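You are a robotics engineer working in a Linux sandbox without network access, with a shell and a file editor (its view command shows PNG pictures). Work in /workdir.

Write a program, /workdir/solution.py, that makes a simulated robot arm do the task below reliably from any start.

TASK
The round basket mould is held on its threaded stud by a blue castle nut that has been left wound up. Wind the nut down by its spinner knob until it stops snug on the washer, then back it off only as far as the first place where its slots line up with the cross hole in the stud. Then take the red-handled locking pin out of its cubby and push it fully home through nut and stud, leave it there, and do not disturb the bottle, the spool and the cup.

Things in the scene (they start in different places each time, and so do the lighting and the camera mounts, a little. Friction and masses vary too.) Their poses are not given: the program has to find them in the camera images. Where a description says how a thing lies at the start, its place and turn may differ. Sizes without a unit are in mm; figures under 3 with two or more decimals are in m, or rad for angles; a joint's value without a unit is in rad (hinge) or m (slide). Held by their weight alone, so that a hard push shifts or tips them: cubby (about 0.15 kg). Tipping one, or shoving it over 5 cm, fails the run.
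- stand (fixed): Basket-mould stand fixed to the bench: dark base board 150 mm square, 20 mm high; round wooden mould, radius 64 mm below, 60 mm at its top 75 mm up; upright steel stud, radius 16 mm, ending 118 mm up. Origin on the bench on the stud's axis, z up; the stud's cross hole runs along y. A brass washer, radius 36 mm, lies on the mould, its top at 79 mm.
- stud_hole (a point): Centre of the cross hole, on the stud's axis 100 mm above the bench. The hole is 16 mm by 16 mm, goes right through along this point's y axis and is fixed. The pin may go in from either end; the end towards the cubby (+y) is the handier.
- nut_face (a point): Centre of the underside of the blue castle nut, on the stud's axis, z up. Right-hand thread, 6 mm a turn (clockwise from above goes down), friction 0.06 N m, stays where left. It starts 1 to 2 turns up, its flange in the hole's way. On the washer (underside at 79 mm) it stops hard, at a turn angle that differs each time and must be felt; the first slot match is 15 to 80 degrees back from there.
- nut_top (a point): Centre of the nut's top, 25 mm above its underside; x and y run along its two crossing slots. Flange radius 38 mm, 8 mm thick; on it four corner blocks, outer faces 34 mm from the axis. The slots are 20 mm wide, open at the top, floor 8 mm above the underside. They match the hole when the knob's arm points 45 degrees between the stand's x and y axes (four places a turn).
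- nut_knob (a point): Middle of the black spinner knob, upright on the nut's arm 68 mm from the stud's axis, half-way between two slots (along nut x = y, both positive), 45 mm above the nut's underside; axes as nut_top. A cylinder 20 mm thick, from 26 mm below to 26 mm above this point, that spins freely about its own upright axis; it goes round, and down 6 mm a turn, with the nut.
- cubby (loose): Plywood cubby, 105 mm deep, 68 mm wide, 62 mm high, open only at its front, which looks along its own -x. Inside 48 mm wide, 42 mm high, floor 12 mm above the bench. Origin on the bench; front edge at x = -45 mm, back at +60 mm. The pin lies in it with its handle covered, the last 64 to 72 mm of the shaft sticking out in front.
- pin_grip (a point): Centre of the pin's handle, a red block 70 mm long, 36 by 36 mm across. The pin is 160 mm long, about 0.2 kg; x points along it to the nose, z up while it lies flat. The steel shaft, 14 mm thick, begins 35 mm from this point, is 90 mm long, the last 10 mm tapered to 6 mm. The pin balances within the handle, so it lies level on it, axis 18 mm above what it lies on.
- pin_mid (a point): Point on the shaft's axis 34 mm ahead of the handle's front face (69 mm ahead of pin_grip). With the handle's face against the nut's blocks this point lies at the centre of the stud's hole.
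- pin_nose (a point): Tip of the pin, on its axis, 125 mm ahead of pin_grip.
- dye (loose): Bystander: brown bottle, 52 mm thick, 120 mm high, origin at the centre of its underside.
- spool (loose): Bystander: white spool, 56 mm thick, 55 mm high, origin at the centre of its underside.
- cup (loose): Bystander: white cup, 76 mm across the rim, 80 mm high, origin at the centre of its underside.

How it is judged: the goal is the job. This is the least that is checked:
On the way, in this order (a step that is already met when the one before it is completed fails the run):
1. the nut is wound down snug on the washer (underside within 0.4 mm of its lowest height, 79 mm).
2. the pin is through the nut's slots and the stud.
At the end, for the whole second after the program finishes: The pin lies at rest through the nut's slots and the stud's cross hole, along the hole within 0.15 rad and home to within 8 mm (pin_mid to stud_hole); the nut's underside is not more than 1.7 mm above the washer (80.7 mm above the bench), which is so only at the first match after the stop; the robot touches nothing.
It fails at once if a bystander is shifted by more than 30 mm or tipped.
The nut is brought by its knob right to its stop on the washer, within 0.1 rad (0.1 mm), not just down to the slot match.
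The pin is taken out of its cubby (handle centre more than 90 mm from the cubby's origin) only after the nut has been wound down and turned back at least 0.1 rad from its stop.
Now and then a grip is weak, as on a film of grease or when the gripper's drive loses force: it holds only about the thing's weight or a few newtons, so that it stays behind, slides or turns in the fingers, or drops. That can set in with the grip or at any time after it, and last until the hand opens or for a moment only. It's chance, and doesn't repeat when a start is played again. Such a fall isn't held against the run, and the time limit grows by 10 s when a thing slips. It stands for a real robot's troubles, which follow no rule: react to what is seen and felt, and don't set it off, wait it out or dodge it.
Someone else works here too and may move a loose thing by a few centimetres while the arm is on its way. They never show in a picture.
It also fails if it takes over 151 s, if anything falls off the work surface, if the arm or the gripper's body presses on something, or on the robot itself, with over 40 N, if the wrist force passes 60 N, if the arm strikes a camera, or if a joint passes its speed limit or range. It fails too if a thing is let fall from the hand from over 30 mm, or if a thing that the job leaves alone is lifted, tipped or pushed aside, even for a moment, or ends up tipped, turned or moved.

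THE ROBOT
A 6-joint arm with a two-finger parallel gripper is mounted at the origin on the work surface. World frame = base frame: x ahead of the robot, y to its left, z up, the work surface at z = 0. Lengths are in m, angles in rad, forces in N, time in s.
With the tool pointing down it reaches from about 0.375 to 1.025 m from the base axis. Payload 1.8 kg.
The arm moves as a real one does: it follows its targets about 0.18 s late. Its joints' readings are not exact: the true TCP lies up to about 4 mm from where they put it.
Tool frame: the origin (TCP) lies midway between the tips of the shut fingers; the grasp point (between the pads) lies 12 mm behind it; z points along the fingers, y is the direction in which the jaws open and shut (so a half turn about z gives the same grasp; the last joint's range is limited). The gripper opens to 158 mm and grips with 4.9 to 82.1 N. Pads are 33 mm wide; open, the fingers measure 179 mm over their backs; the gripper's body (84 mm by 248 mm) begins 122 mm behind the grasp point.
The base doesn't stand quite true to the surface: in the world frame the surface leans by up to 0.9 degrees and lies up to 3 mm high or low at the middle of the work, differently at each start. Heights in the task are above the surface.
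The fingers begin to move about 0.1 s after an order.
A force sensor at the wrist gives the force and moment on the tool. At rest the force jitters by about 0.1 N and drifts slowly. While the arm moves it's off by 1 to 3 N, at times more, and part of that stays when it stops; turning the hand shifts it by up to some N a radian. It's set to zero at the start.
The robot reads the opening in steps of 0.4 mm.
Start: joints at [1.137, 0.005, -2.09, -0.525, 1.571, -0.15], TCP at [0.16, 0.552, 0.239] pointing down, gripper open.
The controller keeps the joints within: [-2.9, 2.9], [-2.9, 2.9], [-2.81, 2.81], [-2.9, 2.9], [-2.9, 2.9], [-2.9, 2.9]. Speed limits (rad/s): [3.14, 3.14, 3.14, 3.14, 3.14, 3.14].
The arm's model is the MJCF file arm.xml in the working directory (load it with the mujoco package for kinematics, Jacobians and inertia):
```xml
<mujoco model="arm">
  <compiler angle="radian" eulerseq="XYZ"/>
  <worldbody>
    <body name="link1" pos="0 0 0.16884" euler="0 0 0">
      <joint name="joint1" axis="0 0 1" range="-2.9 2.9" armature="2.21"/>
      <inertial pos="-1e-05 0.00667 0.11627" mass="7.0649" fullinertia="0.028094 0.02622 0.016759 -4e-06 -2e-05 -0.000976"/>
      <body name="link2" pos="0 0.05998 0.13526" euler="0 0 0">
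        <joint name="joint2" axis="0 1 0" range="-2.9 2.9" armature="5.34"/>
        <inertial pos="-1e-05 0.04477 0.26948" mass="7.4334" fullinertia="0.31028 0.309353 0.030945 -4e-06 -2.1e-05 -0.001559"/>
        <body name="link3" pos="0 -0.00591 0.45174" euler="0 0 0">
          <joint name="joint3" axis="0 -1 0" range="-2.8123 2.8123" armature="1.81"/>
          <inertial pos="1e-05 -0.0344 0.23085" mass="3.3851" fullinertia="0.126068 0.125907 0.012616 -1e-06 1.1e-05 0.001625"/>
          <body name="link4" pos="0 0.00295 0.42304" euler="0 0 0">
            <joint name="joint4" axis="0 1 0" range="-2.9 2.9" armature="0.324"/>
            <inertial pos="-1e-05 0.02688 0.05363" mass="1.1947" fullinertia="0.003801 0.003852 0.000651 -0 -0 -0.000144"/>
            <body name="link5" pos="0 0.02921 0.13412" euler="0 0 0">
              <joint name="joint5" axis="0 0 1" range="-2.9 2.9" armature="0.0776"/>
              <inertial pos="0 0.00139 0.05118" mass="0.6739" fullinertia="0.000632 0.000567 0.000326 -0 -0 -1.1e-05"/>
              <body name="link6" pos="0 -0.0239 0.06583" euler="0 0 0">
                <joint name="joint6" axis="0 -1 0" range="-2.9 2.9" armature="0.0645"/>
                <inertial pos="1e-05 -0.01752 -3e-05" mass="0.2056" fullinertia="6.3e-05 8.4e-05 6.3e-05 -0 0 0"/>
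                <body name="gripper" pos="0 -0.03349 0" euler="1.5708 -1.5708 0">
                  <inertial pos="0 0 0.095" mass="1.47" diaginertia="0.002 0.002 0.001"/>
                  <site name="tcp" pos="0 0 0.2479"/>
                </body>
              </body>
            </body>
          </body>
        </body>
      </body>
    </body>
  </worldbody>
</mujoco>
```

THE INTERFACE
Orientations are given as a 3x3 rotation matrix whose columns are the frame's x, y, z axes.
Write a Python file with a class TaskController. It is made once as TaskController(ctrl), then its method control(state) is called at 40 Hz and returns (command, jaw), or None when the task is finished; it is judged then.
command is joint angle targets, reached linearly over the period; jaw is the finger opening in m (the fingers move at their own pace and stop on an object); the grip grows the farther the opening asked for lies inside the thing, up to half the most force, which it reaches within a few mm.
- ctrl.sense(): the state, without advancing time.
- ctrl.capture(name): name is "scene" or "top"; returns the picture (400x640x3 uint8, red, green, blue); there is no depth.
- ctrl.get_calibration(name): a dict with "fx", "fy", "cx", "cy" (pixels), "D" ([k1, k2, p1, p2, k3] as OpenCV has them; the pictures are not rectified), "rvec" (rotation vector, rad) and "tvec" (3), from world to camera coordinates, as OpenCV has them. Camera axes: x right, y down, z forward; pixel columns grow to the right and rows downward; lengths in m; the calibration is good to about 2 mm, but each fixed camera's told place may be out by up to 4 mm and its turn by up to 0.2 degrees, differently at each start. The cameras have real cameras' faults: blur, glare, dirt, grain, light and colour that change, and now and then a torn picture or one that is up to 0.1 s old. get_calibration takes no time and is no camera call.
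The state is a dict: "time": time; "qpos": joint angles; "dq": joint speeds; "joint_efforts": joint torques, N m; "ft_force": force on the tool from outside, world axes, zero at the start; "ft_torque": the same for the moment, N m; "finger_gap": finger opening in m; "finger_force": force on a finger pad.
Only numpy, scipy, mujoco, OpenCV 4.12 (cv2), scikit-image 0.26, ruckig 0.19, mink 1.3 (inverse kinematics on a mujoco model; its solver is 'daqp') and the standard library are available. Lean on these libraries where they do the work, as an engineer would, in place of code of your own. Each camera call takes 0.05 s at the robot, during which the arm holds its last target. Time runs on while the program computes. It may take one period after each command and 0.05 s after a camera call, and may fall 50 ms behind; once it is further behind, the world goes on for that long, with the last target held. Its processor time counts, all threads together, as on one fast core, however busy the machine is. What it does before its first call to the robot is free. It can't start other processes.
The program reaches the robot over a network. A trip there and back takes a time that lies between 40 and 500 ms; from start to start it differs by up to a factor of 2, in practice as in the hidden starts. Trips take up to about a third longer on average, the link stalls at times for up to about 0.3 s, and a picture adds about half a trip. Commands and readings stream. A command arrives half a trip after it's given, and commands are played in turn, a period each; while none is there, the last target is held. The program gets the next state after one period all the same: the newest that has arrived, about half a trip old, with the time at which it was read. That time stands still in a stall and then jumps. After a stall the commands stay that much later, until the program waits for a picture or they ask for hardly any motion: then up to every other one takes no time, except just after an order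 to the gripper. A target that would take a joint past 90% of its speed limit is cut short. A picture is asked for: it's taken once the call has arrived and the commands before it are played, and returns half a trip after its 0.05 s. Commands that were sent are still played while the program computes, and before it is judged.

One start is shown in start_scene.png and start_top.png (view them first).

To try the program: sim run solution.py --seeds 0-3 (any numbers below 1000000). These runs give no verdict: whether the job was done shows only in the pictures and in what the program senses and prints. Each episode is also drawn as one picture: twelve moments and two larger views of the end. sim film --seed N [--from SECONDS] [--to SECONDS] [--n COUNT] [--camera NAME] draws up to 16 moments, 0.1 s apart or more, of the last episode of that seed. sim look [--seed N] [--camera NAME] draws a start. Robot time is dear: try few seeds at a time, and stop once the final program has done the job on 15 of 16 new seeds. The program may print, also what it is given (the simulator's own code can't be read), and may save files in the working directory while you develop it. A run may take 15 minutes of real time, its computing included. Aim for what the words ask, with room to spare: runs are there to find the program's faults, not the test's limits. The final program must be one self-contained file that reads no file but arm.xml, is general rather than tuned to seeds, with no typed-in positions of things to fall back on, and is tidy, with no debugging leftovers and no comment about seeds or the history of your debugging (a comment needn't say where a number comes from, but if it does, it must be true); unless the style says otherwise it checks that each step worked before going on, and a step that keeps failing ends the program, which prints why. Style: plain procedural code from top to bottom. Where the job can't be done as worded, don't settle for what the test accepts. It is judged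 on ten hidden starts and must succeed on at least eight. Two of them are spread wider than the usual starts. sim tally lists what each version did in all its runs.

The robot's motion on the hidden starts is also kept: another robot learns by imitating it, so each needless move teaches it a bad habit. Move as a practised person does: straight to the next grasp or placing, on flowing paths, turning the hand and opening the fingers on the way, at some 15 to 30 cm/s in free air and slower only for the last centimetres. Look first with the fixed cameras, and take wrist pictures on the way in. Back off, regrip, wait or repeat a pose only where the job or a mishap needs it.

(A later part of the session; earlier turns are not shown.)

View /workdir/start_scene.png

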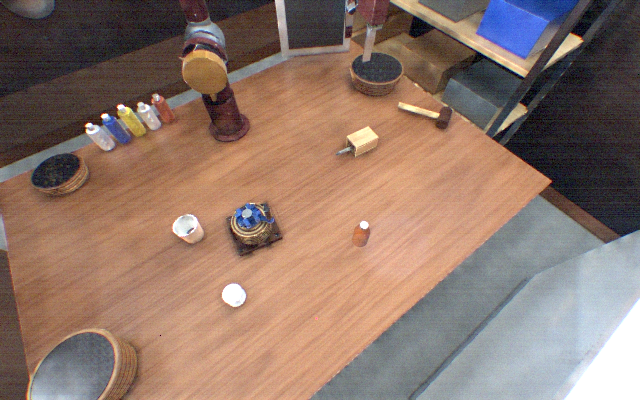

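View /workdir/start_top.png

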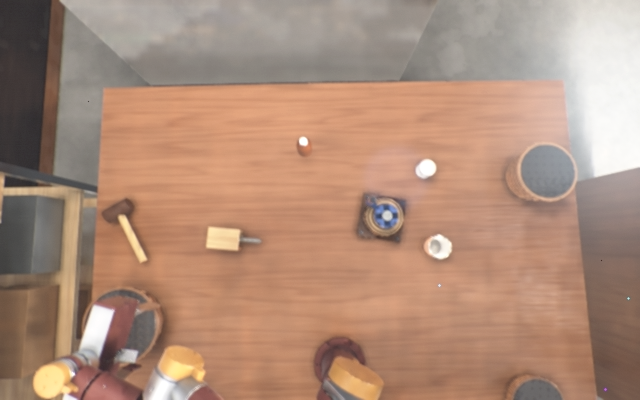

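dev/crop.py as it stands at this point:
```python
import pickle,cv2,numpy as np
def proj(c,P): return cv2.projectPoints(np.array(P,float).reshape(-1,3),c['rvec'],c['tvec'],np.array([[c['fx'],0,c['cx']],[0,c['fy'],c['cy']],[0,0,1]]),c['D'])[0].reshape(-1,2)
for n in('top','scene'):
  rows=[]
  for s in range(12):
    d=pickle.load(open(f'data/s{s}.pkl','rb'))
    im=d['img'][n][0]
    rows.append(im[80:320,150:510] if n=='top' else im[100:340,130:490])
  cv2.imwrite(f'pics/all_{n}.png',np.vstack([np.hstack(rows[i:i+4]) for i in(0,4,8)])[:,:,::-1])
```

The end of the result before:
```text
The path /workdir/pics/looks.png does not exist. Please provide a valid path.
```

```bash
cd /workdir; ls -t pics | head -50 | tr '\n' ' '; sim look --seed 34 --camera top
python - <<'E'
import cv2,numpy as np,glob,re
fs=sorted(glob.glob('/workdir/pics/look_*.png'),key=lambda f:int(re.findall(r'\d+',f)[0]))[2:32]
r=[cv2.imread(f)[90:320,150:520] for f in fs]
r+= [r[0]*0]*(30-len(r))
cv2.imwrite('/workdir/pics/looks.png',np.vstack([np.hstack(r[i:i+5]) for i in range(0,30,5)]))
E
```

View /workdir/pics/looks.png

```text
look_33.png look_32.png look_31.png look_30.png look_29.png look_28.png look_27.png look_26.png look_25.png look_24.png look_23.png look_22.png look_21.png look_20.png look_19.png look_18.png look_17.png look_16.png look_15.png look_14.png look_13.png look_12.png look_11.png look_10.png look_9.png look_8.png look_7.png look_6.png look_5.png look_4.png o.png zb.png za.png all_scene.png all_top.png look_2.png look_1.png picture: /workdir/pics/look_34.png
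```

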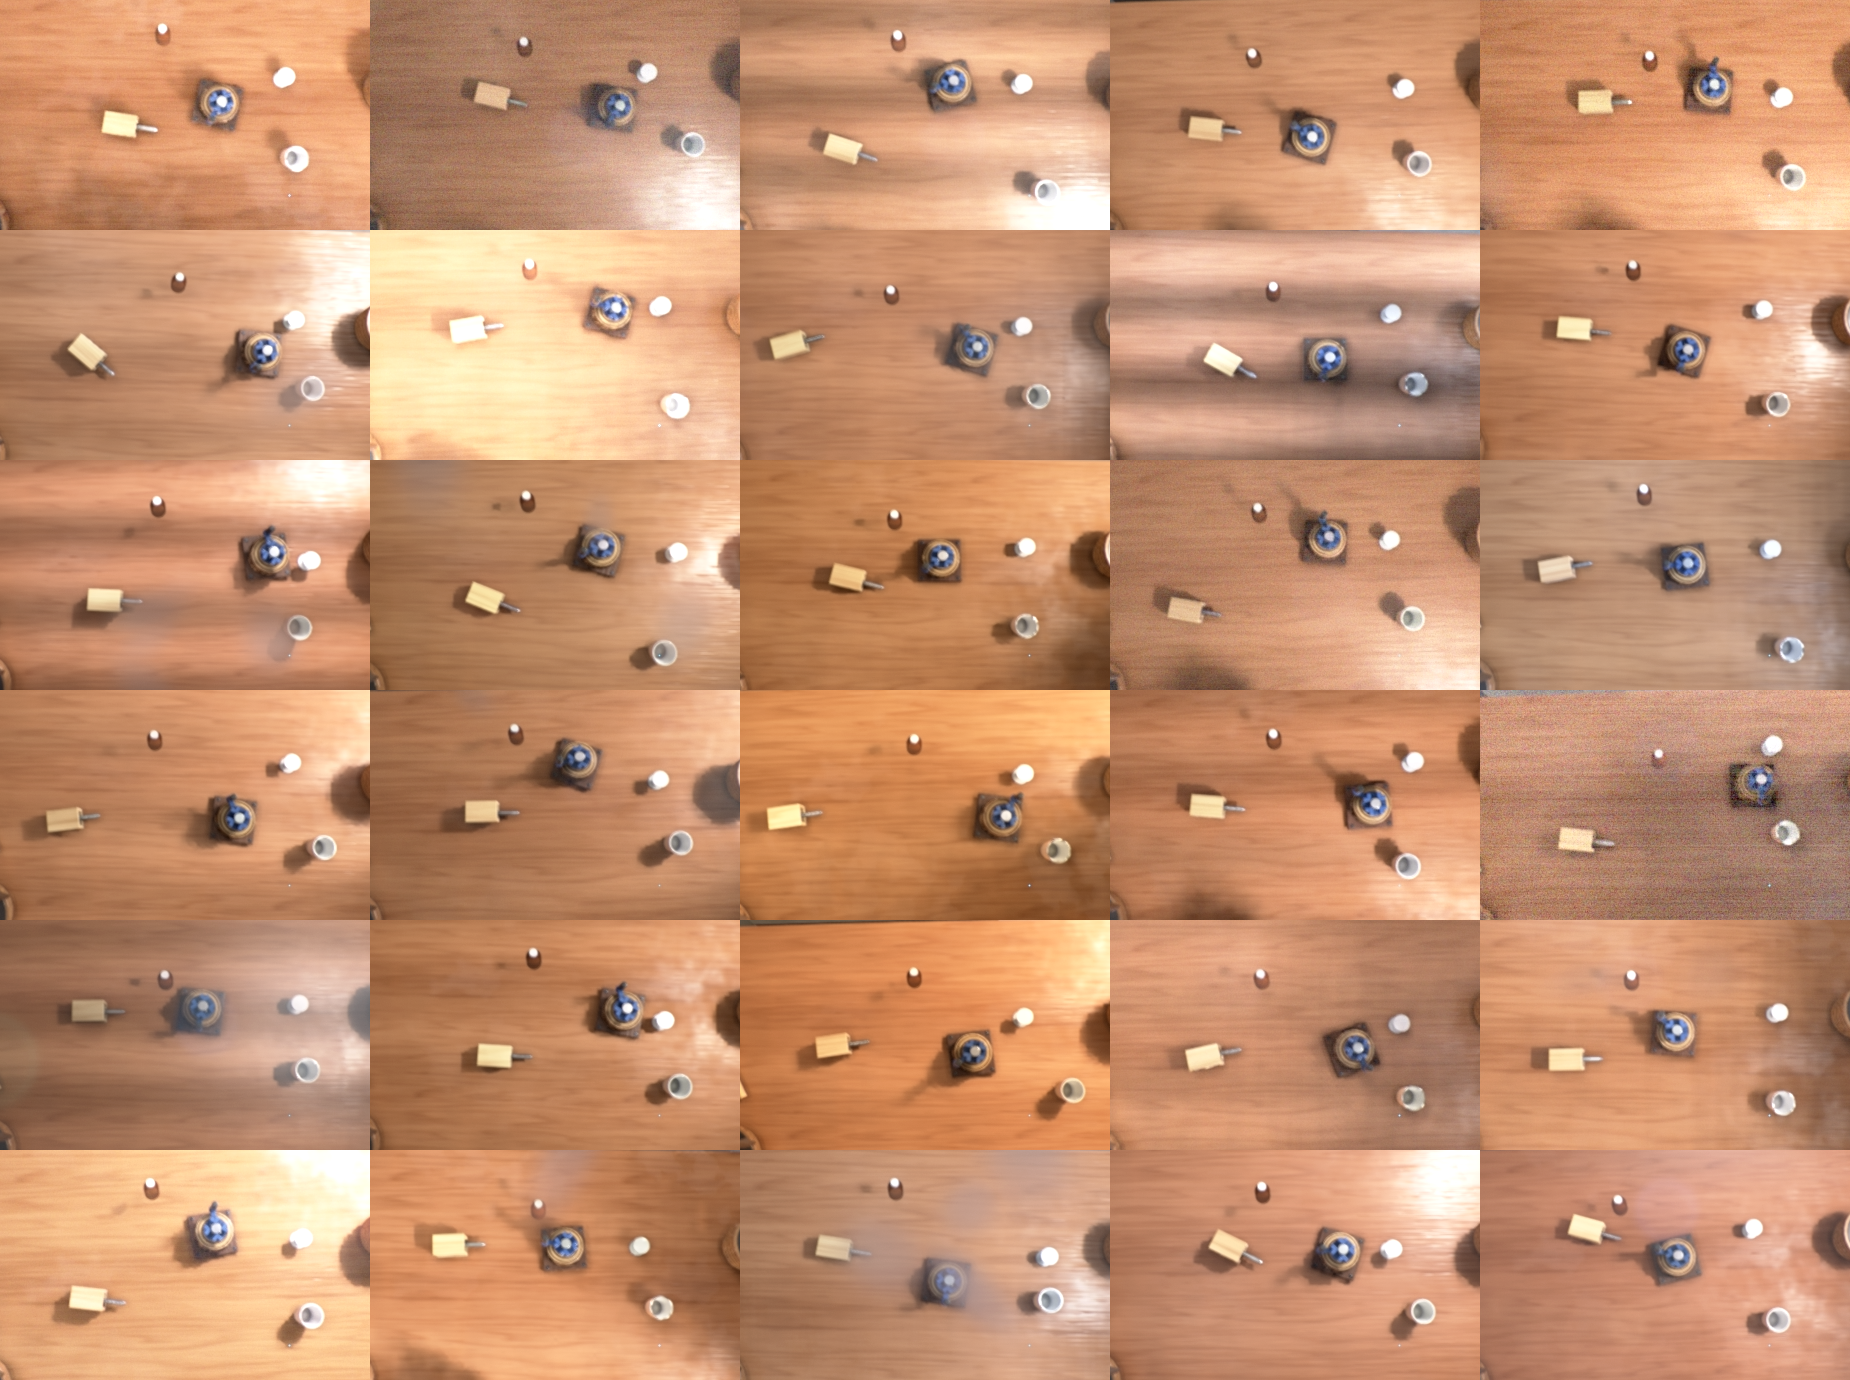

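```bash
cd /workdir; rm pics/look_*; cat > dev/vis.py <<'E'
import cv2
import mujoco
import numpy as np
from scipy.optimize import least_squares

cv2.setNumThreads(1)

# The parts (m).
PITCH = 0.006
NUT_SEAT_Z = 0.079
KNOB_ORBIT = 0.068
HOLE_Z = 0.100
CUBBY_FRONT = 0.045
CUBBY_FLOOR = 0.012
HANDLE_HALF = 0.035
PIN_AXIS_Z = 0.018
PIN_NOSE = 0.125
PIN_MID = 0.069

# The part of the bench that is searched, as a grid.
CELL = 0.004
GRID = np.dstack(np.meshgrid(np.arange(0.24, 0.96, CELL), np.arange(-0.52, 0.64, CELL), indexing="ij"))


def unit(angle):
    return np.array([np.cos(angle), np.sin(angle)])


def turn(angle):
    c, s = np.cos(angle), np.sin(angle)
    return np.array([[c, -s], [s, c]])


def wrap(angle, period=2 * np.pi):
    return (angle + period / 2) % period - period / 2


def at_height(xy, z):
    xy = np.asarray(xy, float)
    return np.concatenate([xy, np.full(xy.shape[:-1] + (1,), z)], axis=-1)


# ---------------------------------------------------------------- pictures

def make_view(image, cal):
    rot = cv2.Rodrigues(np.asarray(cal["rvec"], float))[0]
    return {"image": image, "cal": cal, "rot": rot, "eye": -rot.T @ cal["tvec"], "shift": np.zeros(2),
            "clear": np.ones(image.shape[:2], np.uint8)}


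def project(view, points):
    """Pixels of world points. (cv2.projectPoints is too slow for whole grids.)"""
    cal = view["cal"]
    p = points @ view["rot"].T + cal["tvec"]
    x, y = p[..., 0] / p[..., 2], p[..., 1] / p[..., 2]
    k1, k2, p1, p2, k3 = cal["D"]
    r = x * x + y * y
    radial = 1 + r * (k1 + r * (k2 + r * k3))
    u = cal["fx"] * (x * radial + 2 * p1 * x * y + p2 * (r + 2 * x * x)) + cal["cx"]
    v = cal["fy"] * (y * radial + 2 * p2 * x * y + p1 * (r + 2 * y * y)) + cal["cy"]
    return np.stack([u, v], axis=-1) + view["shift"]


def plan_view(view, z):
    """The picture laid on the grid at height z, as log colour relative to the bench around."""
    pixels = project(view, at_height(GRID, z)).astype(np.float32)
    flat = cv2.remap(view["image"], pixels, None, cv2.INTER_LINEAR, borderMode=cv2.BORDER_REPLICATE)
    bench = cv2.medianBlur(cv2.resize(flat, None, fx=0.25, fy=0.25, interpolation=cv2.INTER_AREA), 15)
    bench = cv2.resize(bench, flat.shape[1::-1]).astype(np.float32)
    clear = cv2.remap(view["clear"], pixels, None, cv2.INTER_NEAREST)
    return np.log((flat + np.float32(20)) / (bench + 20)) * clear[..., None]


def spots(channel, radius):
    """Answer of a plan view's channel to round spots of this radius."""
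    sigma = 0.6 * radius / CELL
    return cv2.GaussianBlur(channel, (0, 0), sigma) - cv2.GaussianBlur(channel, (0, 0), 2 * sigma)


def best_cell(score, keep_out=()):
    for xy, radius in keep_out:
        score = np.where(np.linalg.norm(GRID - xy, axis=2) < radius, -np.inf, score)
    return GRID[np.unravel_index(np.argmax(score), score.shape)].copy()


def agree(scores):
    """Joins the cameras' scores so that what all of them see counts most."""
    return sum(np.sqrt(np.maximum(s, 0) / (s.std() + 1e-9)) for s in scores)


# ---------------------------------------------------------------- shapes
# A shape is a list of (colour group, points) from back to front; each entry is drawn as its convex outline.

CIRCLE = unit(np.linspace(0, 2 * np.pi, 20, endpoint=False)).T


def disc(xy, radius, z):
    return at_height(xy + radius * CIRCLE, z)


def rectangle(xy, yaw, x0, x1, y0, y1):
    return xy + np.array([[x0, y0], [x1, y0], [x1, y1], [x0, y1]]) @ turn(yaw).T


def block(name, corners, z0, z1, eye):
    """The faces of an upright block that look towards the eye."""
    faces = []
    for i in range(4):
        edge = corners[[i, (i + 1) % 4]]
        along, to_eye = edge[1] - edge[0], eye[:2] - edge[0]
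        if along[1] * to_eye[0] - along[0] * to_eye[1] > 0:
            faces.append((f"{name} side {i}", np.vstack([at_height(edge, z0), at_height(edge, z1)])))
    return faces + [(f"{name} top", at_height(corners, z1))]


def stand_shape(pose, eye):
    """pose: x, y, yaw of the board, angle of the knob's arm, height of the nut's underside."""
    xy, yaw, arm, z = pose[:2], pose[2], pose[3], pose[4]
    knob = xy + KNOB_ORBIT * unit(arm)
    shape = block("board", rectangle(xy, yaw, -0.075, 0.075, -0.075, 0.075), 0, 0.020, eye)
    shape += [("bolt", disc(c, 0.006, 0.022)) for c in rectangle(xy, yaw, -0.060, 0.060, -0.060, 0.060)]
    shape.append(("mould side", np.vstack([disc(xy, 0.064, 0.020), disc(xy, 0.060, 0.075)])))
    shape += [(f"ring {r}", disc(xy, r, 0.075)) for r in (0.060, 0.054, 0.050, 0.044)]
    shape.append(("washer", disc(xy, 0.037, NUT_SEAT_Z)))
    shape.append(("flange", np.vstack([disc(xy, 0.038, z), disc(xy, 0.038, z + 0.008)])))
    bar = rectangle(xy, arm, 0.030, KNOB_ORBIT, -0.008, 0.008)
    shape.append(("arm", np.vstack([at_height(bar, z + 0.010), at_height(bar, z + 0.018)])))
    shape.append(("arm", np.vstack([disc(knob, 0.013, z + 0.010), disc(knob, 0.013, z + 0.018)])))
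    lugs = [rectangle(xy, arm + (2 * k - 1) * np.pi / 4, *limits) for k in range(4)
            for limits in ((0.014, 0.034, 0.010, 0.021), (0.010, 0.021, 0.014, 0.034))]
    shape += [("flange", np.vstack([at_height(c, z + 0.008), at_height(c, z + 0.025)])) for c in lugs]
    shape += [("lug top", at_height(c, z + 0.025)) for c in lugs]
    shape.append(("stud top", disc(xy, 0.016, 0.118)))
    shape.append(("knob", np.vstack([disc(knob, 0.010, z + 0.019), disc(knob, 0.010, z + 0.071)])))
    shape.append(("knob top", disc(knob, 0.010, z + 0.071)))
    return shape


def shaft_points(nose, heading, length):
    """Points on the last `length` of the shaft; `heading` is the unit vector towards the nose."""
    side = np.array([-heading[1], heading[0], 0]) / np.linalg.norm(heading[:2])
    ring = CIRCLE[::2] @ np.array([side, np.cross(heading, side)])
    return np.vstack([nose + 0.003 * ring, nose - 0.010 * heading + 0.007 * ring, nose - length * heading + 0.007 * ring])


def cubby_shape(pose, eye):
    """pose: x, y, direction of the opening; then the pin's nose ahead of and beside the origin, and its skew."""
    xy, facing, ahead, beside, skew = pose[:2], *pose[2:]
    shape = block("cubby", rectangle(xy, facing, -0.060, CUBBY_FRONT, -0.034, 0.034), 0, 0.062, eye)
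    mouth = rectangle(xy, facing, CUBBY_FRONT, CUBBY_FRONT, -0.024, 0.024)
    nose = at_height(xy + turn(facing) @ [ahead, beside], CUBBY_FLOOR + PIN_AXIS_Z)
    shaft = ("shaft", shaft_points(nose, at_height(unit(facing + skew), 0), ahead - CUBBY_FRONT + 0.010))
    if (eye[:2] - mouth[0]) @ unit(facing) < 0:
        return [shaft] + shape
    return shape[:-1] + [("mouth", np.vstack([at_height(mouth, CUBBY_FLOOR), at_height(mouth, 0.054)])), shaft, shape[-1]]


# ---------------------------------------------------------------- fitting shapes to pictures

FINE = 3


def band_pass(layers, blur):
    return cv2.GaussianBlur(layers, (0, 0), blur) - cv2.GaussianBlur(layers, (0, 0), 2.5)


def cut_patch(view, shape, margin=7):
    pixels = project(view, np.vstack([points for _, points in shape]))
    size = np.array(view["image"].shape[1::-1])
    low = np.clip(pixels.min(0).astype(int) - margin, 0, size - 12)
    high = np.clip(pixels.max(0).astype(int) + margin, low + 12, size)
    window = np.s_[low[1]:high[1], low[0]:high[0]]
    clear = cv2.erode(view["clear"][window], np.ones((5, 5), np.uint8))
    rows, cols = np.indices(np.array(clear.shape) * FINE) // FINE
    return {"view": view, "corner": low, "size": clear.shape, "clear": clear.reshape(-1, 1).astype(np.float32),
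            "owner": rows * clear.shape[1] + cols, "mix": np.eye(3, dtype=np.float32), "blur": 1.0,
            "weight": clear.reshape(-1, 1).astype(np.float32),
            "detail": band_pass(view["image"][window].astype(np.float32), 0.6).reshape(-1, 3)}


def misfit(patch, shape, shift=(0, 0)):
    """What is left of the patch's detail once the shape is drawn over it in the best-fitting colours."""
    pixels = project(patch["view"], np.vstack([points for _, points in shape])) + shift - patch["corner"]
    pixels = np.round(((pixels + 0.5) * FINE - 0.5) * 16).astype(np.int32)
    canvas, groups, start = np.zeros(patch["owner"].shape, np.uint8), {}, 0
    for name, points in shape:
        outline = cv2.convexHull(pixels[start:start + len(points)])
        cv2.fillConvexPoly(canvas, outline, groups.setdefault(name, len(groups) + 1), cv2.LINE_8, 4)
        start += len(points)
    n = len(groups) + 1
    cover = np.bincount((patch["owner"] * n + canvas).ravel(), minlength=len(patch["detail"]) * n)
    cover = cover.astype(np.float32).reshape(*patch["size"], n) / FINE ** 2
    layers = band_pass(cover, patch["blur"]).reshape(-1, n)[:, 1:]
    weighted = layers * patch["weight"] ** 2
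    colours = np.linalg.solve(weighted.T @ layers + np.float32(0.02) * np.eye(n - 1, dtype=np.float32), weighted.T @ patch["detail"])
    return (patch["detail"] - layers @ colours) * patch["clear"]


def reweigh(patch, left):
    """Scales the colour channels to their noise and plays down what the shape does not explain."""
    spread = left.T @ left / max(patch["clear"].sum(), 1) + 0.3 * np.eye(3)
    patch["mix"] = np.linalg.cholesky(np.linalg.inv(spread)).astype(np.float32)
    patch["weight"] = patch["clear"] / np.sqrt(1 + ((left @ patch["mix"]) ** 2).sum(1, keepdims=True) / 9)


def explained(patch, shape):
    """Share of the patch's detail that the shape accounts for."""
    return 1 - (misfit(patch, shape) ** 2).sum() / (((patch["detail"] * patch["clear"]) ** 2).sum() + 1e-6)


def fit_shape(views, shape_of, guess, step, slack, rounds=5):
    """Gauss-Newton fit of a pose to all views. `step` moves the picture by about a pixel, `slack` is
    how far the guess may be out. Each view may slide a little, as its calibration is not exact.
    Returns the pose, the slides and the share of each view's detail that is explained."""
    n = len(guess)
    patches = [cut_patch(view, shape_of(guess, view["eye"])) for view in views]
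    scale = np.r_[step, np.ones(2 * len(views))]
    prior = scale / np.r_[slack, np.full(2 * len(views), 0.5)]
    start = np.r_[guess, np.zeros(2 * len(views))]
    x = np.zeros(len(start))
    for _ in range(rounds):
        normal, slope = np.diag(prior ** 2), prior ** 2 * x
        for k, patch in enumerate(patches):
            def left_at(x):
                p = start + x * scale
                return misfit(patch, shape_of(p[:n], patch["view"]["eye"]), p[n + 2 * k:n + 2 * k + 2])
            left = left_at(x)
            reweigh(patch, left)
            columns = list(range(n)) + [n + 2 * k, n + 2 * k + 1]
            nudges = 0.4 * np.eye(len(x))[columns]
            jac = np.array([(((left_at(x + d) - left_at(x - d)) @ patch["mix"]) * patch["weight"]).ravel() / 0.8 for d in nudges])
            normal[np.ix_(columns, columns)] += 0.1 * jac @ jac.T
            slope[columns] += 0.1 * jac @ ((left @ patch["mix"]) * patch["weight"]).ravel()
        move = np.clip(-1.2 * np.linalg.solve(normal, slope), -1.5, 1.5)
        x += move
        if np.abs(move).max() < 0.08:
            break
    p = start + x * scale
    slides = p[n:].reshape(-1, 2)
    shares = [1 - (misfit(patch, shape_of(p[:n], patch["view"]["eye"]), slide) ** 2).sum() / (((patch["detail"] * patch["clear"]) ** 2).sum() + 1e-6)
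              for patch, slide in zip(patches, slides)]
    return p[:n], slides, np.array(shares)


def best_guess(views, shape_of, guesses):
    patches = [cut_patch(view, [face for g in guesses for face in shape_of(g, view["eye"])]) for view in views]
    return max(guesses, key=lambda g: sum(explained(p, shape_of(g, p["view"]["eye"])) for p in patches))


def find_stand(views):
    plans = [plan_view(view, 0.105) for view in views]
    blue = [p[..., 2] - p[..., 0] for p in plans]
    xy = best_cell(agree([spots(b, 0.035) for b in blue]))
    angles = np.linspace(-np.pi, np.pi, 36, endpoint=False)
    arm = max(angles, key=lambda a: sum(sample(b, xy + np.outer([0.052, 0.060, 0.068], unit(a))).sum() for b in blue))
    z = NUT_SEAT_Z + 1.5 * PITCH
    pose = best_guess(views, stand_shape, [np.r_[xy, yaw, arm, z] for yaw in np.radians(np.arange(-40, 41, 10))])
    return fit_shape(views, stand_shape, pose, [0.003, 0.003, 0.04, 0.05, 0.004], [0.05, 0.05, 1, 1, 0.004], 6)


def sample(channel, points):
    cells = ((points - GRID[0, 0]) / CELL)[None, :, ::-1].astype(np.float32)
    return cv2.remap(channel, cells, None, cv2.INTER_LINEAR)


def bar_filter(channel, yaw, x0, x1, half_width, rim):
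    """Contrast of a turned rectangle to the rim around it, for every place on the grid."""
    reach = int((max(-x0, x1) + rim) / CELL) + 4
    local = np.dstack(np.mgrid[-reach:reach + 1, -reach:reach + 1]) * CELL @ turn(yaw)
    outside = np.maximum(np.abs(local[..., 0] - (x0 + x1) / 2) - (x1 - x0) / 2, np.abs(local[..., 1]) - half_width)
    inner, around = (outside < 0) & (outside > -rim), (outside >= 0) & (outside < rim)
    return cv2.filter2D(channel, -1, (inner / inner.sum() - around / around.sum()).astype(np.float32))


def find_cubby(views, keep_out):
    roofs = [plan_view(view, 0.062) for view in views]
    shafts = [plan_view(view, CUBBY_FLOOR + PIN_AXIS_Z) for view in views]
    pale = sum(c / c.std() for c in (np.maximum(p[..., 1] + 2 * (p[..., 1] - p[..., 0]), 0) for p in roofs))
    grey = sum(c / c.std() for c in (p[..., 2] - p[..., 0] for p in shafts))
    best = -np.inf
    for facing in np.radians(np.arange(0, 360, 12)):
        score = np.sqrt(np.maximum(bar_filter(pale, facing, -0.060, CUBBY_FRONT, 0.034, 0.016), 0) ** 2
                        * np.maximum(bar_filter(grey, facing, 0.055, 0.112, 0.008, 0.010), 0))
        xy = best_cell(score, keep_out)
        if sample(score, xy[None]) > best:
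            best, pose = sample(score, xy[None]), np.r_[xy, facing, CUBBY_FRONT + 0.068, 0, 0]
    return fit_shape(views, cubby_shape, pose, [0.003, 0.003, 0.05, 0.003, 0.003, 0.08], [0.05, 0.05, 1, 0.002, 0.003, 0.02], 6)


def find_bystanders(views, keep_out):
    """(place, radius, height) of the cup, the spool and the bottle, found by their white tops."""
    found, keep_out = [], list(keep_out)
    low = agree([spots(plan_view(view, 0.062)[..., 2], 0.032) for view in views])
    high = agree([spots(plan_view(view, 0.120)[..., 2], 0.014) for view in views])
    for score, radius, height in ((low, 0.040, 0.080), (low, 0.040, 0.080), (high, 0.026, 0.120)):
        xy = best_cell(score, keep_out)
        keep_out.append((xy, 0.065))
        found.append((xy, radius, height))
    return found
E
cat > dev/tv.py <<'E'
import sys,pickle,time; sys.path.insert(0,'dev')
from vis import *
np.set_printoptions(precision=4,suppress=True,linewidth=200)
def draw(view,shape,shift,k=6,h=40):
    px=project(view,np.vstack([p for _,p in shape]))+shift; c=((px.min(0)+px.max(0))/2).astype(int)-h
    im=cv2.resize(view['image'][c[1]:c[1]+2*h,c[0]:c[0]+2*h],None,fx=k,fy=k,interpolation=cv2.INTER_CUBIC)
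    for n,p in shape:
        if n.startswith('ring') or n in('flange','washer'): continue
        q=((project(view,p)+shift-c+.5)*k-.5)*16
        cv2.polylines(im,[cv2.convexHull(q.astype('i4'))],True,(0,255,0),1,cv2.LINE_AA,4)
    return cv2.resize(im,(320,320),interpolation=cv2.INTER_AREA)
cols=[]
for s in range(12):
    d=pickle.load(open(f'data/s{s}.pkl','rb'))
    for i in range(2):
        V=[make_view(d['img'][n][i],d['cal'][n]) for n in('top','scene')]
        t=time.process_time(); p,sl,sh=find_stand(V); t1=time.process_time()
        c,cl,ch=find_cubby(V,[(p[:2],.12)]); t2=time.process_time()
        b=find_bystanders(V,[(p[:2],.085),(c[:2],.075),(c[:2]+.08*unit(c[2]),.04)]); t3=time.process_time()
        print(s,p[:2],np.degrees(p[2:4]).round(1),p[4].round(4),sl.ravel().round(1),sh.round(2),'|',c,ch.round(2),'%.2f %.2f %.2f'%(t1-t,t2-t1,t3-t2))
    print('    ',[x[0] for x in b],'dist',np.linalg.norm(c[:2]-p[:2]).round(3), 'single-cam yaw',[np.degrees(fit_shape([v],stand_shape,p,[0.003, 0.003, 0.04, 0.05, 0.004], [0.05, 0.05, 1, 1, 0.004])[0][2]).round(1) for v in V])
    cols.append(np.vstack([draw(v,stand_shape(p,v['eye']),x) for v,x in zip(V,sl)]+[draw(v,cubby_shape(c,v['eye']),x) for v,x in zip(V,cl)]))
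cv2.imwrite('pics/za.png',np.hstack(cols[:6])[:,:,::-1]);cv2.imwrite('pics/zb.png',np.hstack(cols[6:])[:,:,::-1])
E
python dev/tv.py
```

View /workdir/pics/za.png

```text
0 [ 0.6649 -0.0409] [-19.6  94.4] 0.0884 [-0.1  0.2  0.  -0.3] [0.54 0.55] | [ 0.582   0.3144  4.7856  0.115  -0.0005 -0.0005] [0.89 0.62] 0.39 0.40 0.04
0 [ 0.6635 -0.0412] [-19.4  94.6] 0.0882 [-0.2 -0.3  0.3 -0.1] [0.53 0.54] | [ 0.5817  0.3141  4.7843  0.1142 -0.0004  0.0012] [0.89 0.67] 0.31 0.35 0.04
     [array([ 0.604, -0.348]), array([ 0.32 , -0.332]), array([0.748, 0.076])] dist 0.365 single-cam yaw [np.float64(-19.8), np.float64(-19.1)]
1 [ 0.4522 -0.0637] [ 18. 116.] 0.0859 [ 0.   0.9 -0.7  1.1] [0.75 0.66] | [ 0.5416  0.3829  4.8873  0.1117 -0.0016 -0.0266] [0.77 0.7 ] 0.35 0.32 0.04
1 [ 0.4524 -0.064 ] [ 18.  116.1] 0.0858 [-0.   0.9 -0.6  1. ] [0.75 0.66] | [ 0.5429  0.3824  4.8876  0.1111 -0.0015 -0.0256] [0.77 0.7 ] 0.33 0.33 0.04
     [array([ 0.392, -0.372]), array([ 0.62 , -0.356]), array([0.724, 0.096])] dist 0.455 single-cam yaw [np.float64(18.3), np.float64(17.5)]
2 [ 0.5265 -0.0462] [-16.4   0.6] 0.0874 [ 0.1 -0.1 -0.5 -0.9] [0.51 0.57] | [0.5388 0.366  4.9384 0.1112 0.0015 0.0038] [0.73 0.63] 0.30 0.32 0.04
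2 [ 0.5255 -0.0465] [-16.1   0.7] 0.0874 [-0.  -0.5 -0.2 -0.7] [0.52 0.57] | [0.5404 0.3646 4.9365 0.1119 0.0017 0.0105] [0.72 0.63] 0.30 0.32 0.03
     [array([ 0.596, -0.356]), array([ 0.392, -0.376]), array([0.792, 0.092])] dist 0.411 single-cam yaw [np.float64(-15.7), np.float64(-16.2)]
3 [ 0.5842 -0.0942] [  3.5 131. ] 0.0894 [0.5 0.5 0.1 0.3] [0.76 0.6 ] | [ 0.4226  0.3643  4.582   0.1118 -0.0012 -0.0062] [0.79 0.61] 0.30 0.32 0.04
3 [ 0.5839 -0.0949] [  3.4 131. ] 0.0894 [0.3 0.4 0.3 0.2] [0.76 0.61] | [ 0.421   0.3599  4.5863  0.1123 -0.0016 -0.0107] [0.79 0.61] 0.32 0.31 0.04
     [array([ 0.688, -0.384]), array([ 0.404, -0.368]), array([0.788, 0.104])] dist 0.483 single-cam yaw [np.float64(2.9), np.float64(3.4)]
4 [ 0.6592 -0.1925] [-16.9 142.8] 0.0908 [-0.2  0.2 -0.4 -0.7] [0.72 0.61] | [ 0.5262  0.2975  4.6909  0.1105 -0.0012  0.0137] [0.88 0.77] 0.46 0.43 0.05
4 [ 0.6597 -0.192 ] [-16.8 142.7] 0.0911 [-0.   0.4 -0.6 -0.7] [0.73 0.61] | [ 0.5261  0.2973  4.6911  0.1109 -0.0014  0.012 ] [0.87 0.79] 0.46 0.41 0.05
     [array([ 0.672, -0.368]), array([ 0.4  , -0.348]), array([0.764, 0.056])] dist 0.507 single-cam yaw [np.float64(-17.0), np.float64(-16.7)]
5 [ 0.4923 -0.047 ] [ -8.8 -43.1] 0.0869 [-1.   0.9 -0.  -0.1] [0.69 0.51] | [ 0.5705  0.2806  4.657   0.1113 -0.0036 -0.026 ] [0.81 0.66] 0.40 0.42 0.05
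5 [ 0.4937 -0.0477] [ -8.5 -42.9] 0.0861 [-0.9  1.  -0.  -0.6] [0.65 0.53] | [ 0.5711  0.2799  4.657   0.1111 -0.0035 -0.0249] [0.81 0.64] 0.41 0.42 0.05
     [array([ 0.6, -0.3]), array([ 0.436, -0.376]), array([0.748, 0.132])] dist 0.337 single-cam yaw [np.float64(-9.2), np.float64(-8.0)]
6 [ 0.5108 -0.0425] [ -4.6 119.2] 0.088 [-0.1 -0.1 -0.4 -0.5] [0.68 0.57] | [ 0.4722  0.3209  4.797   0.1111 -0.0046 -0.0007] [0.71 0.6 ] 0.29 0.43 0.05
6 [ 0.5107 -0.0426] [ -4.7 119. ] 0.0881 [-0.1 -0.2 -0.4 -0.5] [0.7  0.57] | [ 0.473   0.3211  4.7896  0.1108 -0.0041  0.0031] [0.72 0.6 ] 0.47 0.42 0.04
     [array([ 0.568, -0.38 ]), array([ 0.384, -0.372]), array([0.732, 0.148])] dist 0.366 single-cam yaw [np.float64(-5.0), np.float64(-4.3)]
7 [ 0.484  -0.0078] [-11.1 165.6] 0.0877 [-0.2 -0.2  0.6 -0.5] [0.74 0.57] | [0.421  0.3018 4.4531 0.1132 0.0027 0.0084] [0.79 0.7 ] 0.44 0.43 0.05
7 [ 0.4846 -0.0069] [-11.1 165.8] 0.0883 [ 0.1  0.   0.3 -0.4] [0.74 0.58] | [0.4217 0.2999 4.4536 0.113  0.0025 0.0084] [0.79 0.7 ] 0.32 0.35 0.05
     [array([ 0.596, -0.356]), array([ 0.392, -0.368]), array([0.78, 0.12])] dist 0.313 single-cam yaw [np.float64(-11.5), np.float64(-10.7)]
8 [ 0.4889 -0.0425] [11.5  6.8] 0.0844 [0.  1.7 0.1 0.1] [0.75 0.56] | [ 0.5283  0.3362  4.6795  0.1154 -0.0045 -0.0157] [0.81 0.69] 0.48 0.46 0.04
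8 [ 0.4912 -0.0452] [11.5  6.4] 0.0854 [ 0.7  0.2  0.5 -0.7] [0.22 0.55] | [ 0.5286  0.3367  4.6766  0.1151 -0.004  -0.0126] [0.82 0.68] 0.41 0.31 0.04
     [array([ 0.592, -0.348]), array([ 0.336, -0.392]), array([0.744, 0.068])] dist 0.384 single-cam yaw [np.float64(11.8), np.float64(11.4)]
9 [ 0.5027 -0.0268] [10.8 15.7] 0.0858 [-0.  -0.2 -1.1 -0.8] [0.58 0.59] | [ 0.6027  0.266   3.8789  0.1113 -0.0031 -0.0047] [0.54 0.65] 0.37 0.33 0.03
9 [ 0.5024 -0.0281] [ 8.8 16.7] 0.084 [-0.4 -0.5 -0.5 -0.7] [0.61 0.52] | [ 0.6037  0.2669  3.881   0.1111 -0.0033 -0.0022] [0.51 0.66] 0.30 0.32 0.04
     [array([ 0.668, -0.328]), array([ 0.428, -0.4  ]), array([0.744, 0.08 ])] dist 0.312 single-cam yaw [np.float64(10.5), np.float64(11.0)]
10 [ 0.6681 -0.1579] [-13.9  78. ] 0.0888 [0.  1.2 0.2 0.7] [0.68 0.59] | [ 0.477   0.2996  4.9039  0.1121 -0.0044 -0.0113] [0.86 0.7 ] 0.29 0.31 0.04
10 [ 0.6676 -0.1581] [-14.   78.1] 0.0884 [-0.1  1.   0.3  0.8] [0.68 0.59] | [ 0.478   0.2985  4.9058  0.1129 -0.0049 -0.02  ] [0.86 0.71] 0.29 0.41 0.05
     [array([ 0.356, -0.396]), array([ 0.68 , -0.352]), array([0.8  , 0.044])] dist 0.494 single-cam yaw [np.float64(-14.1), np.float64(-13.7)]
11 [ 0.5182 -0.0228] [-18.8 156.5] 0.0891 [-0.5  0.4 -0.3  1.3] [0.79 0.61] | [0.5211 0.2444 4.7836 0.1156 0.0023 0.0025] [0.81 0.69] 0.34 0.31 0.03
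11 [ 0.5187 -0.023 ] [-18.7 156.3] 0.0889 [-0.6  0.5 -0.4  1.2] [0.62 0.6 ] | [ 0.5218  0.2475  4.7816  0.1163  0.0012 -0.0023] [0.7 0.7] 0.30 0.31 0.04
     [array([ 0.572, -0.376]), array([ 0.416, -0.4  ]), array([0.744, 0.076])] dist 0.271 single-cam yaw [np.float64(-18.7), np.float64(-18.7)]
```

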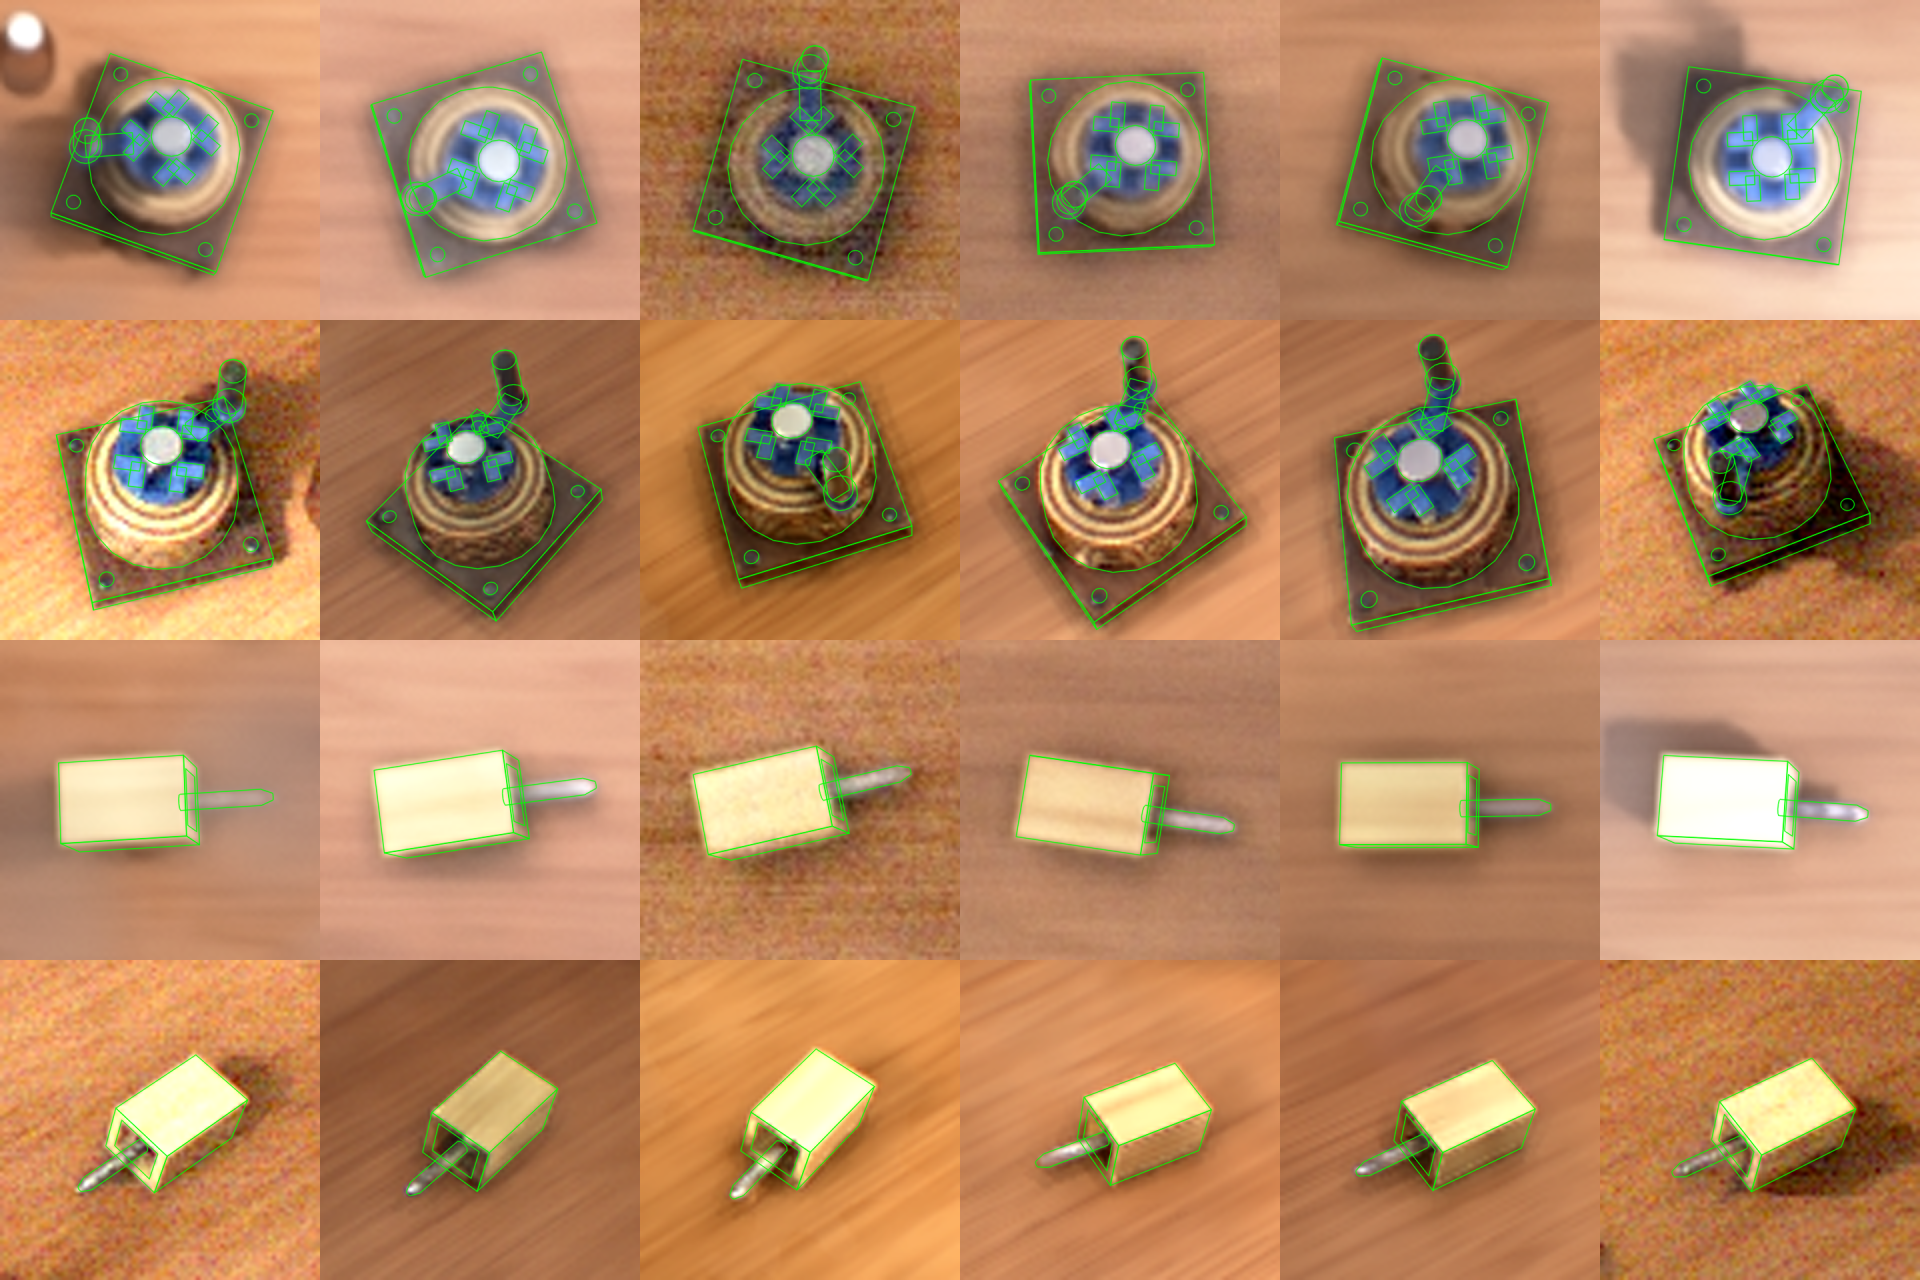

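```bash
cd /workdir; cat > dev/arm0.py <<'E'
import mink, pickle
MODEL = mujoco.MjModel.from_xml_path("arm.xml")
CONF = mink.Configuration(MODEL)
TASK = mink.FrameTask("tcp", "site", 1.0, 0.3)
def rot_of(yaw):
    c,s=np.cos(yaw),np.sin(yaw)
    return np.array([[c,s,0],[s,-c,0],[0,0,-1.]])
def fk(q):
    CONF.update(q); T=CONF.get_transform_frame_to_world("tcp","site"); R=T.rotation().as_matrix()
    return np.r_[T.translation(),np.arctan2(R[1,0],R[0,0])]
def ik(p,q):
    CONF.update(q); TASK.set_target(mink.SE3.from_rotation_and_translation(mink.SO3.from_matrix(rot_of(p[3])),p[:3]))
    for _ in range(2): CONF.integrate_inplace(mink.solve_ik(CONF,[TASK],1.0,"daqp",limits=[]),1.0)
    return CONF.q.copy()
class R: pass
def step(p,tag=''):
    R.p=np.array(p); R.q=ik(R.p,R.q); R.s=yield R.q,R.jaw
    R.log.append(dict(R.s,cmd=R.p,qc=R.q,jaw=R.jaw,tcp=fk(R.s['qpos']),tag=tag))
def move(p,T,tag=''):
    a=R.p.copy()
    for u in np.linspace(0,1,int(T*40)+1)[1:]: yield from step(a+(np.array(p)-a)*u**3*(10-15*u+6*u*u),tag)
def hold(T,tag=''): yield from move(R.p,T,tag)
class TaskController:
    def __init__(s,c): s.g=None; s.c=c
    def control(s,st):
        try:
            if s.g is None:
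                R.s=st;R.q=st['qpos'];R.p=fk(R.q);R.jaw=.158;R.log=[]; s.g=job(s.c); return next(s.g)
            return s.g.send(st)
        except StopIteration:
            pickle.dump(R.log,open('/workdir/data/log.pkl','wb'))
E
cat > dev/e1.py <<'E'
def job(c):
    V=[make_view(c.capture(n),c.get_calibration(n)) for n in('top','scene')]
    p,_,_=find_stand(V); print(p,R.p)
    k=p[:2]+KNOB_ORBIT*unit(p[3]); yaw=R.p[3]+wrap(p[3]+np.pi/2-R.p[3],np.pi); print(yaw)
    R.jaw=.05
    yield from move([*k,.19,yaw],2.5,'go')
    yield from move([*k,.125,yaw],1,'down')
    yield from hold(.7,'down')
    for j in (.026,.022,.020,.019,.018,.017,.016):
        R.jaw=j; yield from hold(1,'jaw%g'%j)
        f=R.s['ft_force']; print(j,R.s['finger_gap'],R.s['finger_force'],f.round(1))
        r=unit(p[3]); 
        if abs(f[:2]@r)>4: yield from move(R.p+np.r_[r*np.sign(f[:2]@r)*.001,0,0],.3,'adj')
    P=R.p.copy()
    for d in (.001,0,-.001,0):
        yield from move(P+np.r_[r*d,0,0],.2,'rad'); yield from hold(1.2,'rad')
        print('rad',d,R.s['finger_gap'],R.s['finger_force'],R.s['ft_force'].round(1),((fk(R.s['qpos'])-P)*1e3).round(2))
    for d in (.001,.003,.006,0):
        yield from move(P+np.r_[0,0,d,0],.2,'z'); yield from hold(1.,'z')
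        print('z',d,R.s['finger_gap'],R.s['finger_force'],R.s['ft_force'].round(1),((fk(R.s['qpos'])-P)*1e3).round(2))
E
cat dev/vis.py dev/arm0.py dev/e1.py > dev/x1.py; sim run dev/x1.py --seeds 1
cat > dev/pl.py <<'E'
import pickle,numpy as np,sys
try:
    import matplotlib; print('mpl ok')
except Exception as e: print(e)
E
python dev/pl.py; ls pics
```

```text
seed 1: ran (25.91 s, 0.3 s of it while the program computed)
  peaks (forces smoothed over 0.04 s; joint_speed as a share of its limit): {'wrist_N': 33.28, 'joint_speed': 0.37}
  printed:
    [ 0.45222376 -0.0637485   0.31451224  2.02457572  0.08588622] [0.15736296 0.54599668 0.22965425 1.28825384]
    0.45377939244331467
    0.026 0.026064 1.7065832018852234 [ 0.8 -3.5 -3.6]
    0.022 0.022082 3.736070394515991 [ 2.6 -7.3 -6.4]
    0.02 0.020272000000000002 4.488418847322464 [ 3.3 -8.6 -5.9]
    0.019 0.019548 26.212159395217896 [ 2.6 -6.7 -3.8]
    0.018 0.019548 41.05453133583069 [ 0.8 -5.1 -0.3]
    0.017 0.019548 41.07045829296112 [ 0.5 -5.   0.5]
    0.016 0.019548 41.060834527015686 [-0.3 -3.   0. ]
    rad 0.001 0.019548 41.050565242767334 [-1.1  0.5  1. ] [-0.04  0.55 -0.13 -1.14]
    rad 0 0.019548 41.04874670505524 [-0.3  0.9 -1.7] [-0.25  0.4   0.03  0.46]
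    rad -0.001 0.019548 41.048893332481384 [-3.8  5.1  4.1] [ 0.37  0.54 -0.14  0.77]
    rad 0 0.019548 41.04893982410431 [-3.9  4.6  4.1] [ 0.36  0.56 -0.16  0.74]
    z 0.001 0.019548 41.04887545108795 [-3.9  5.1  3.7] [ 0.37  0.55 -0.15  0.72]
    z 0.003 0.019548 41.16391934888725 [  0.1   0.  -11.9] [-2.19 -1.    1.12 -1.36]
    z 0.006 0.019548 41.61371346563101 [  3.1  -7.3 -32. ] [-4.06 -2.39  2.67 -2.8 ]
    z 0 0.019548 41.318180244416 [ -2.4   0.4 -15.4] [1.55 0.52 1.41 0.5 ]
seed 1 drawn, picture: /workdir/pics/film_13_1.png
1 run
No module named 'matplotlib'
all_scene.png
all_top.png
film_13_1.png
looks.png
o.png
za.png
zb.png
```

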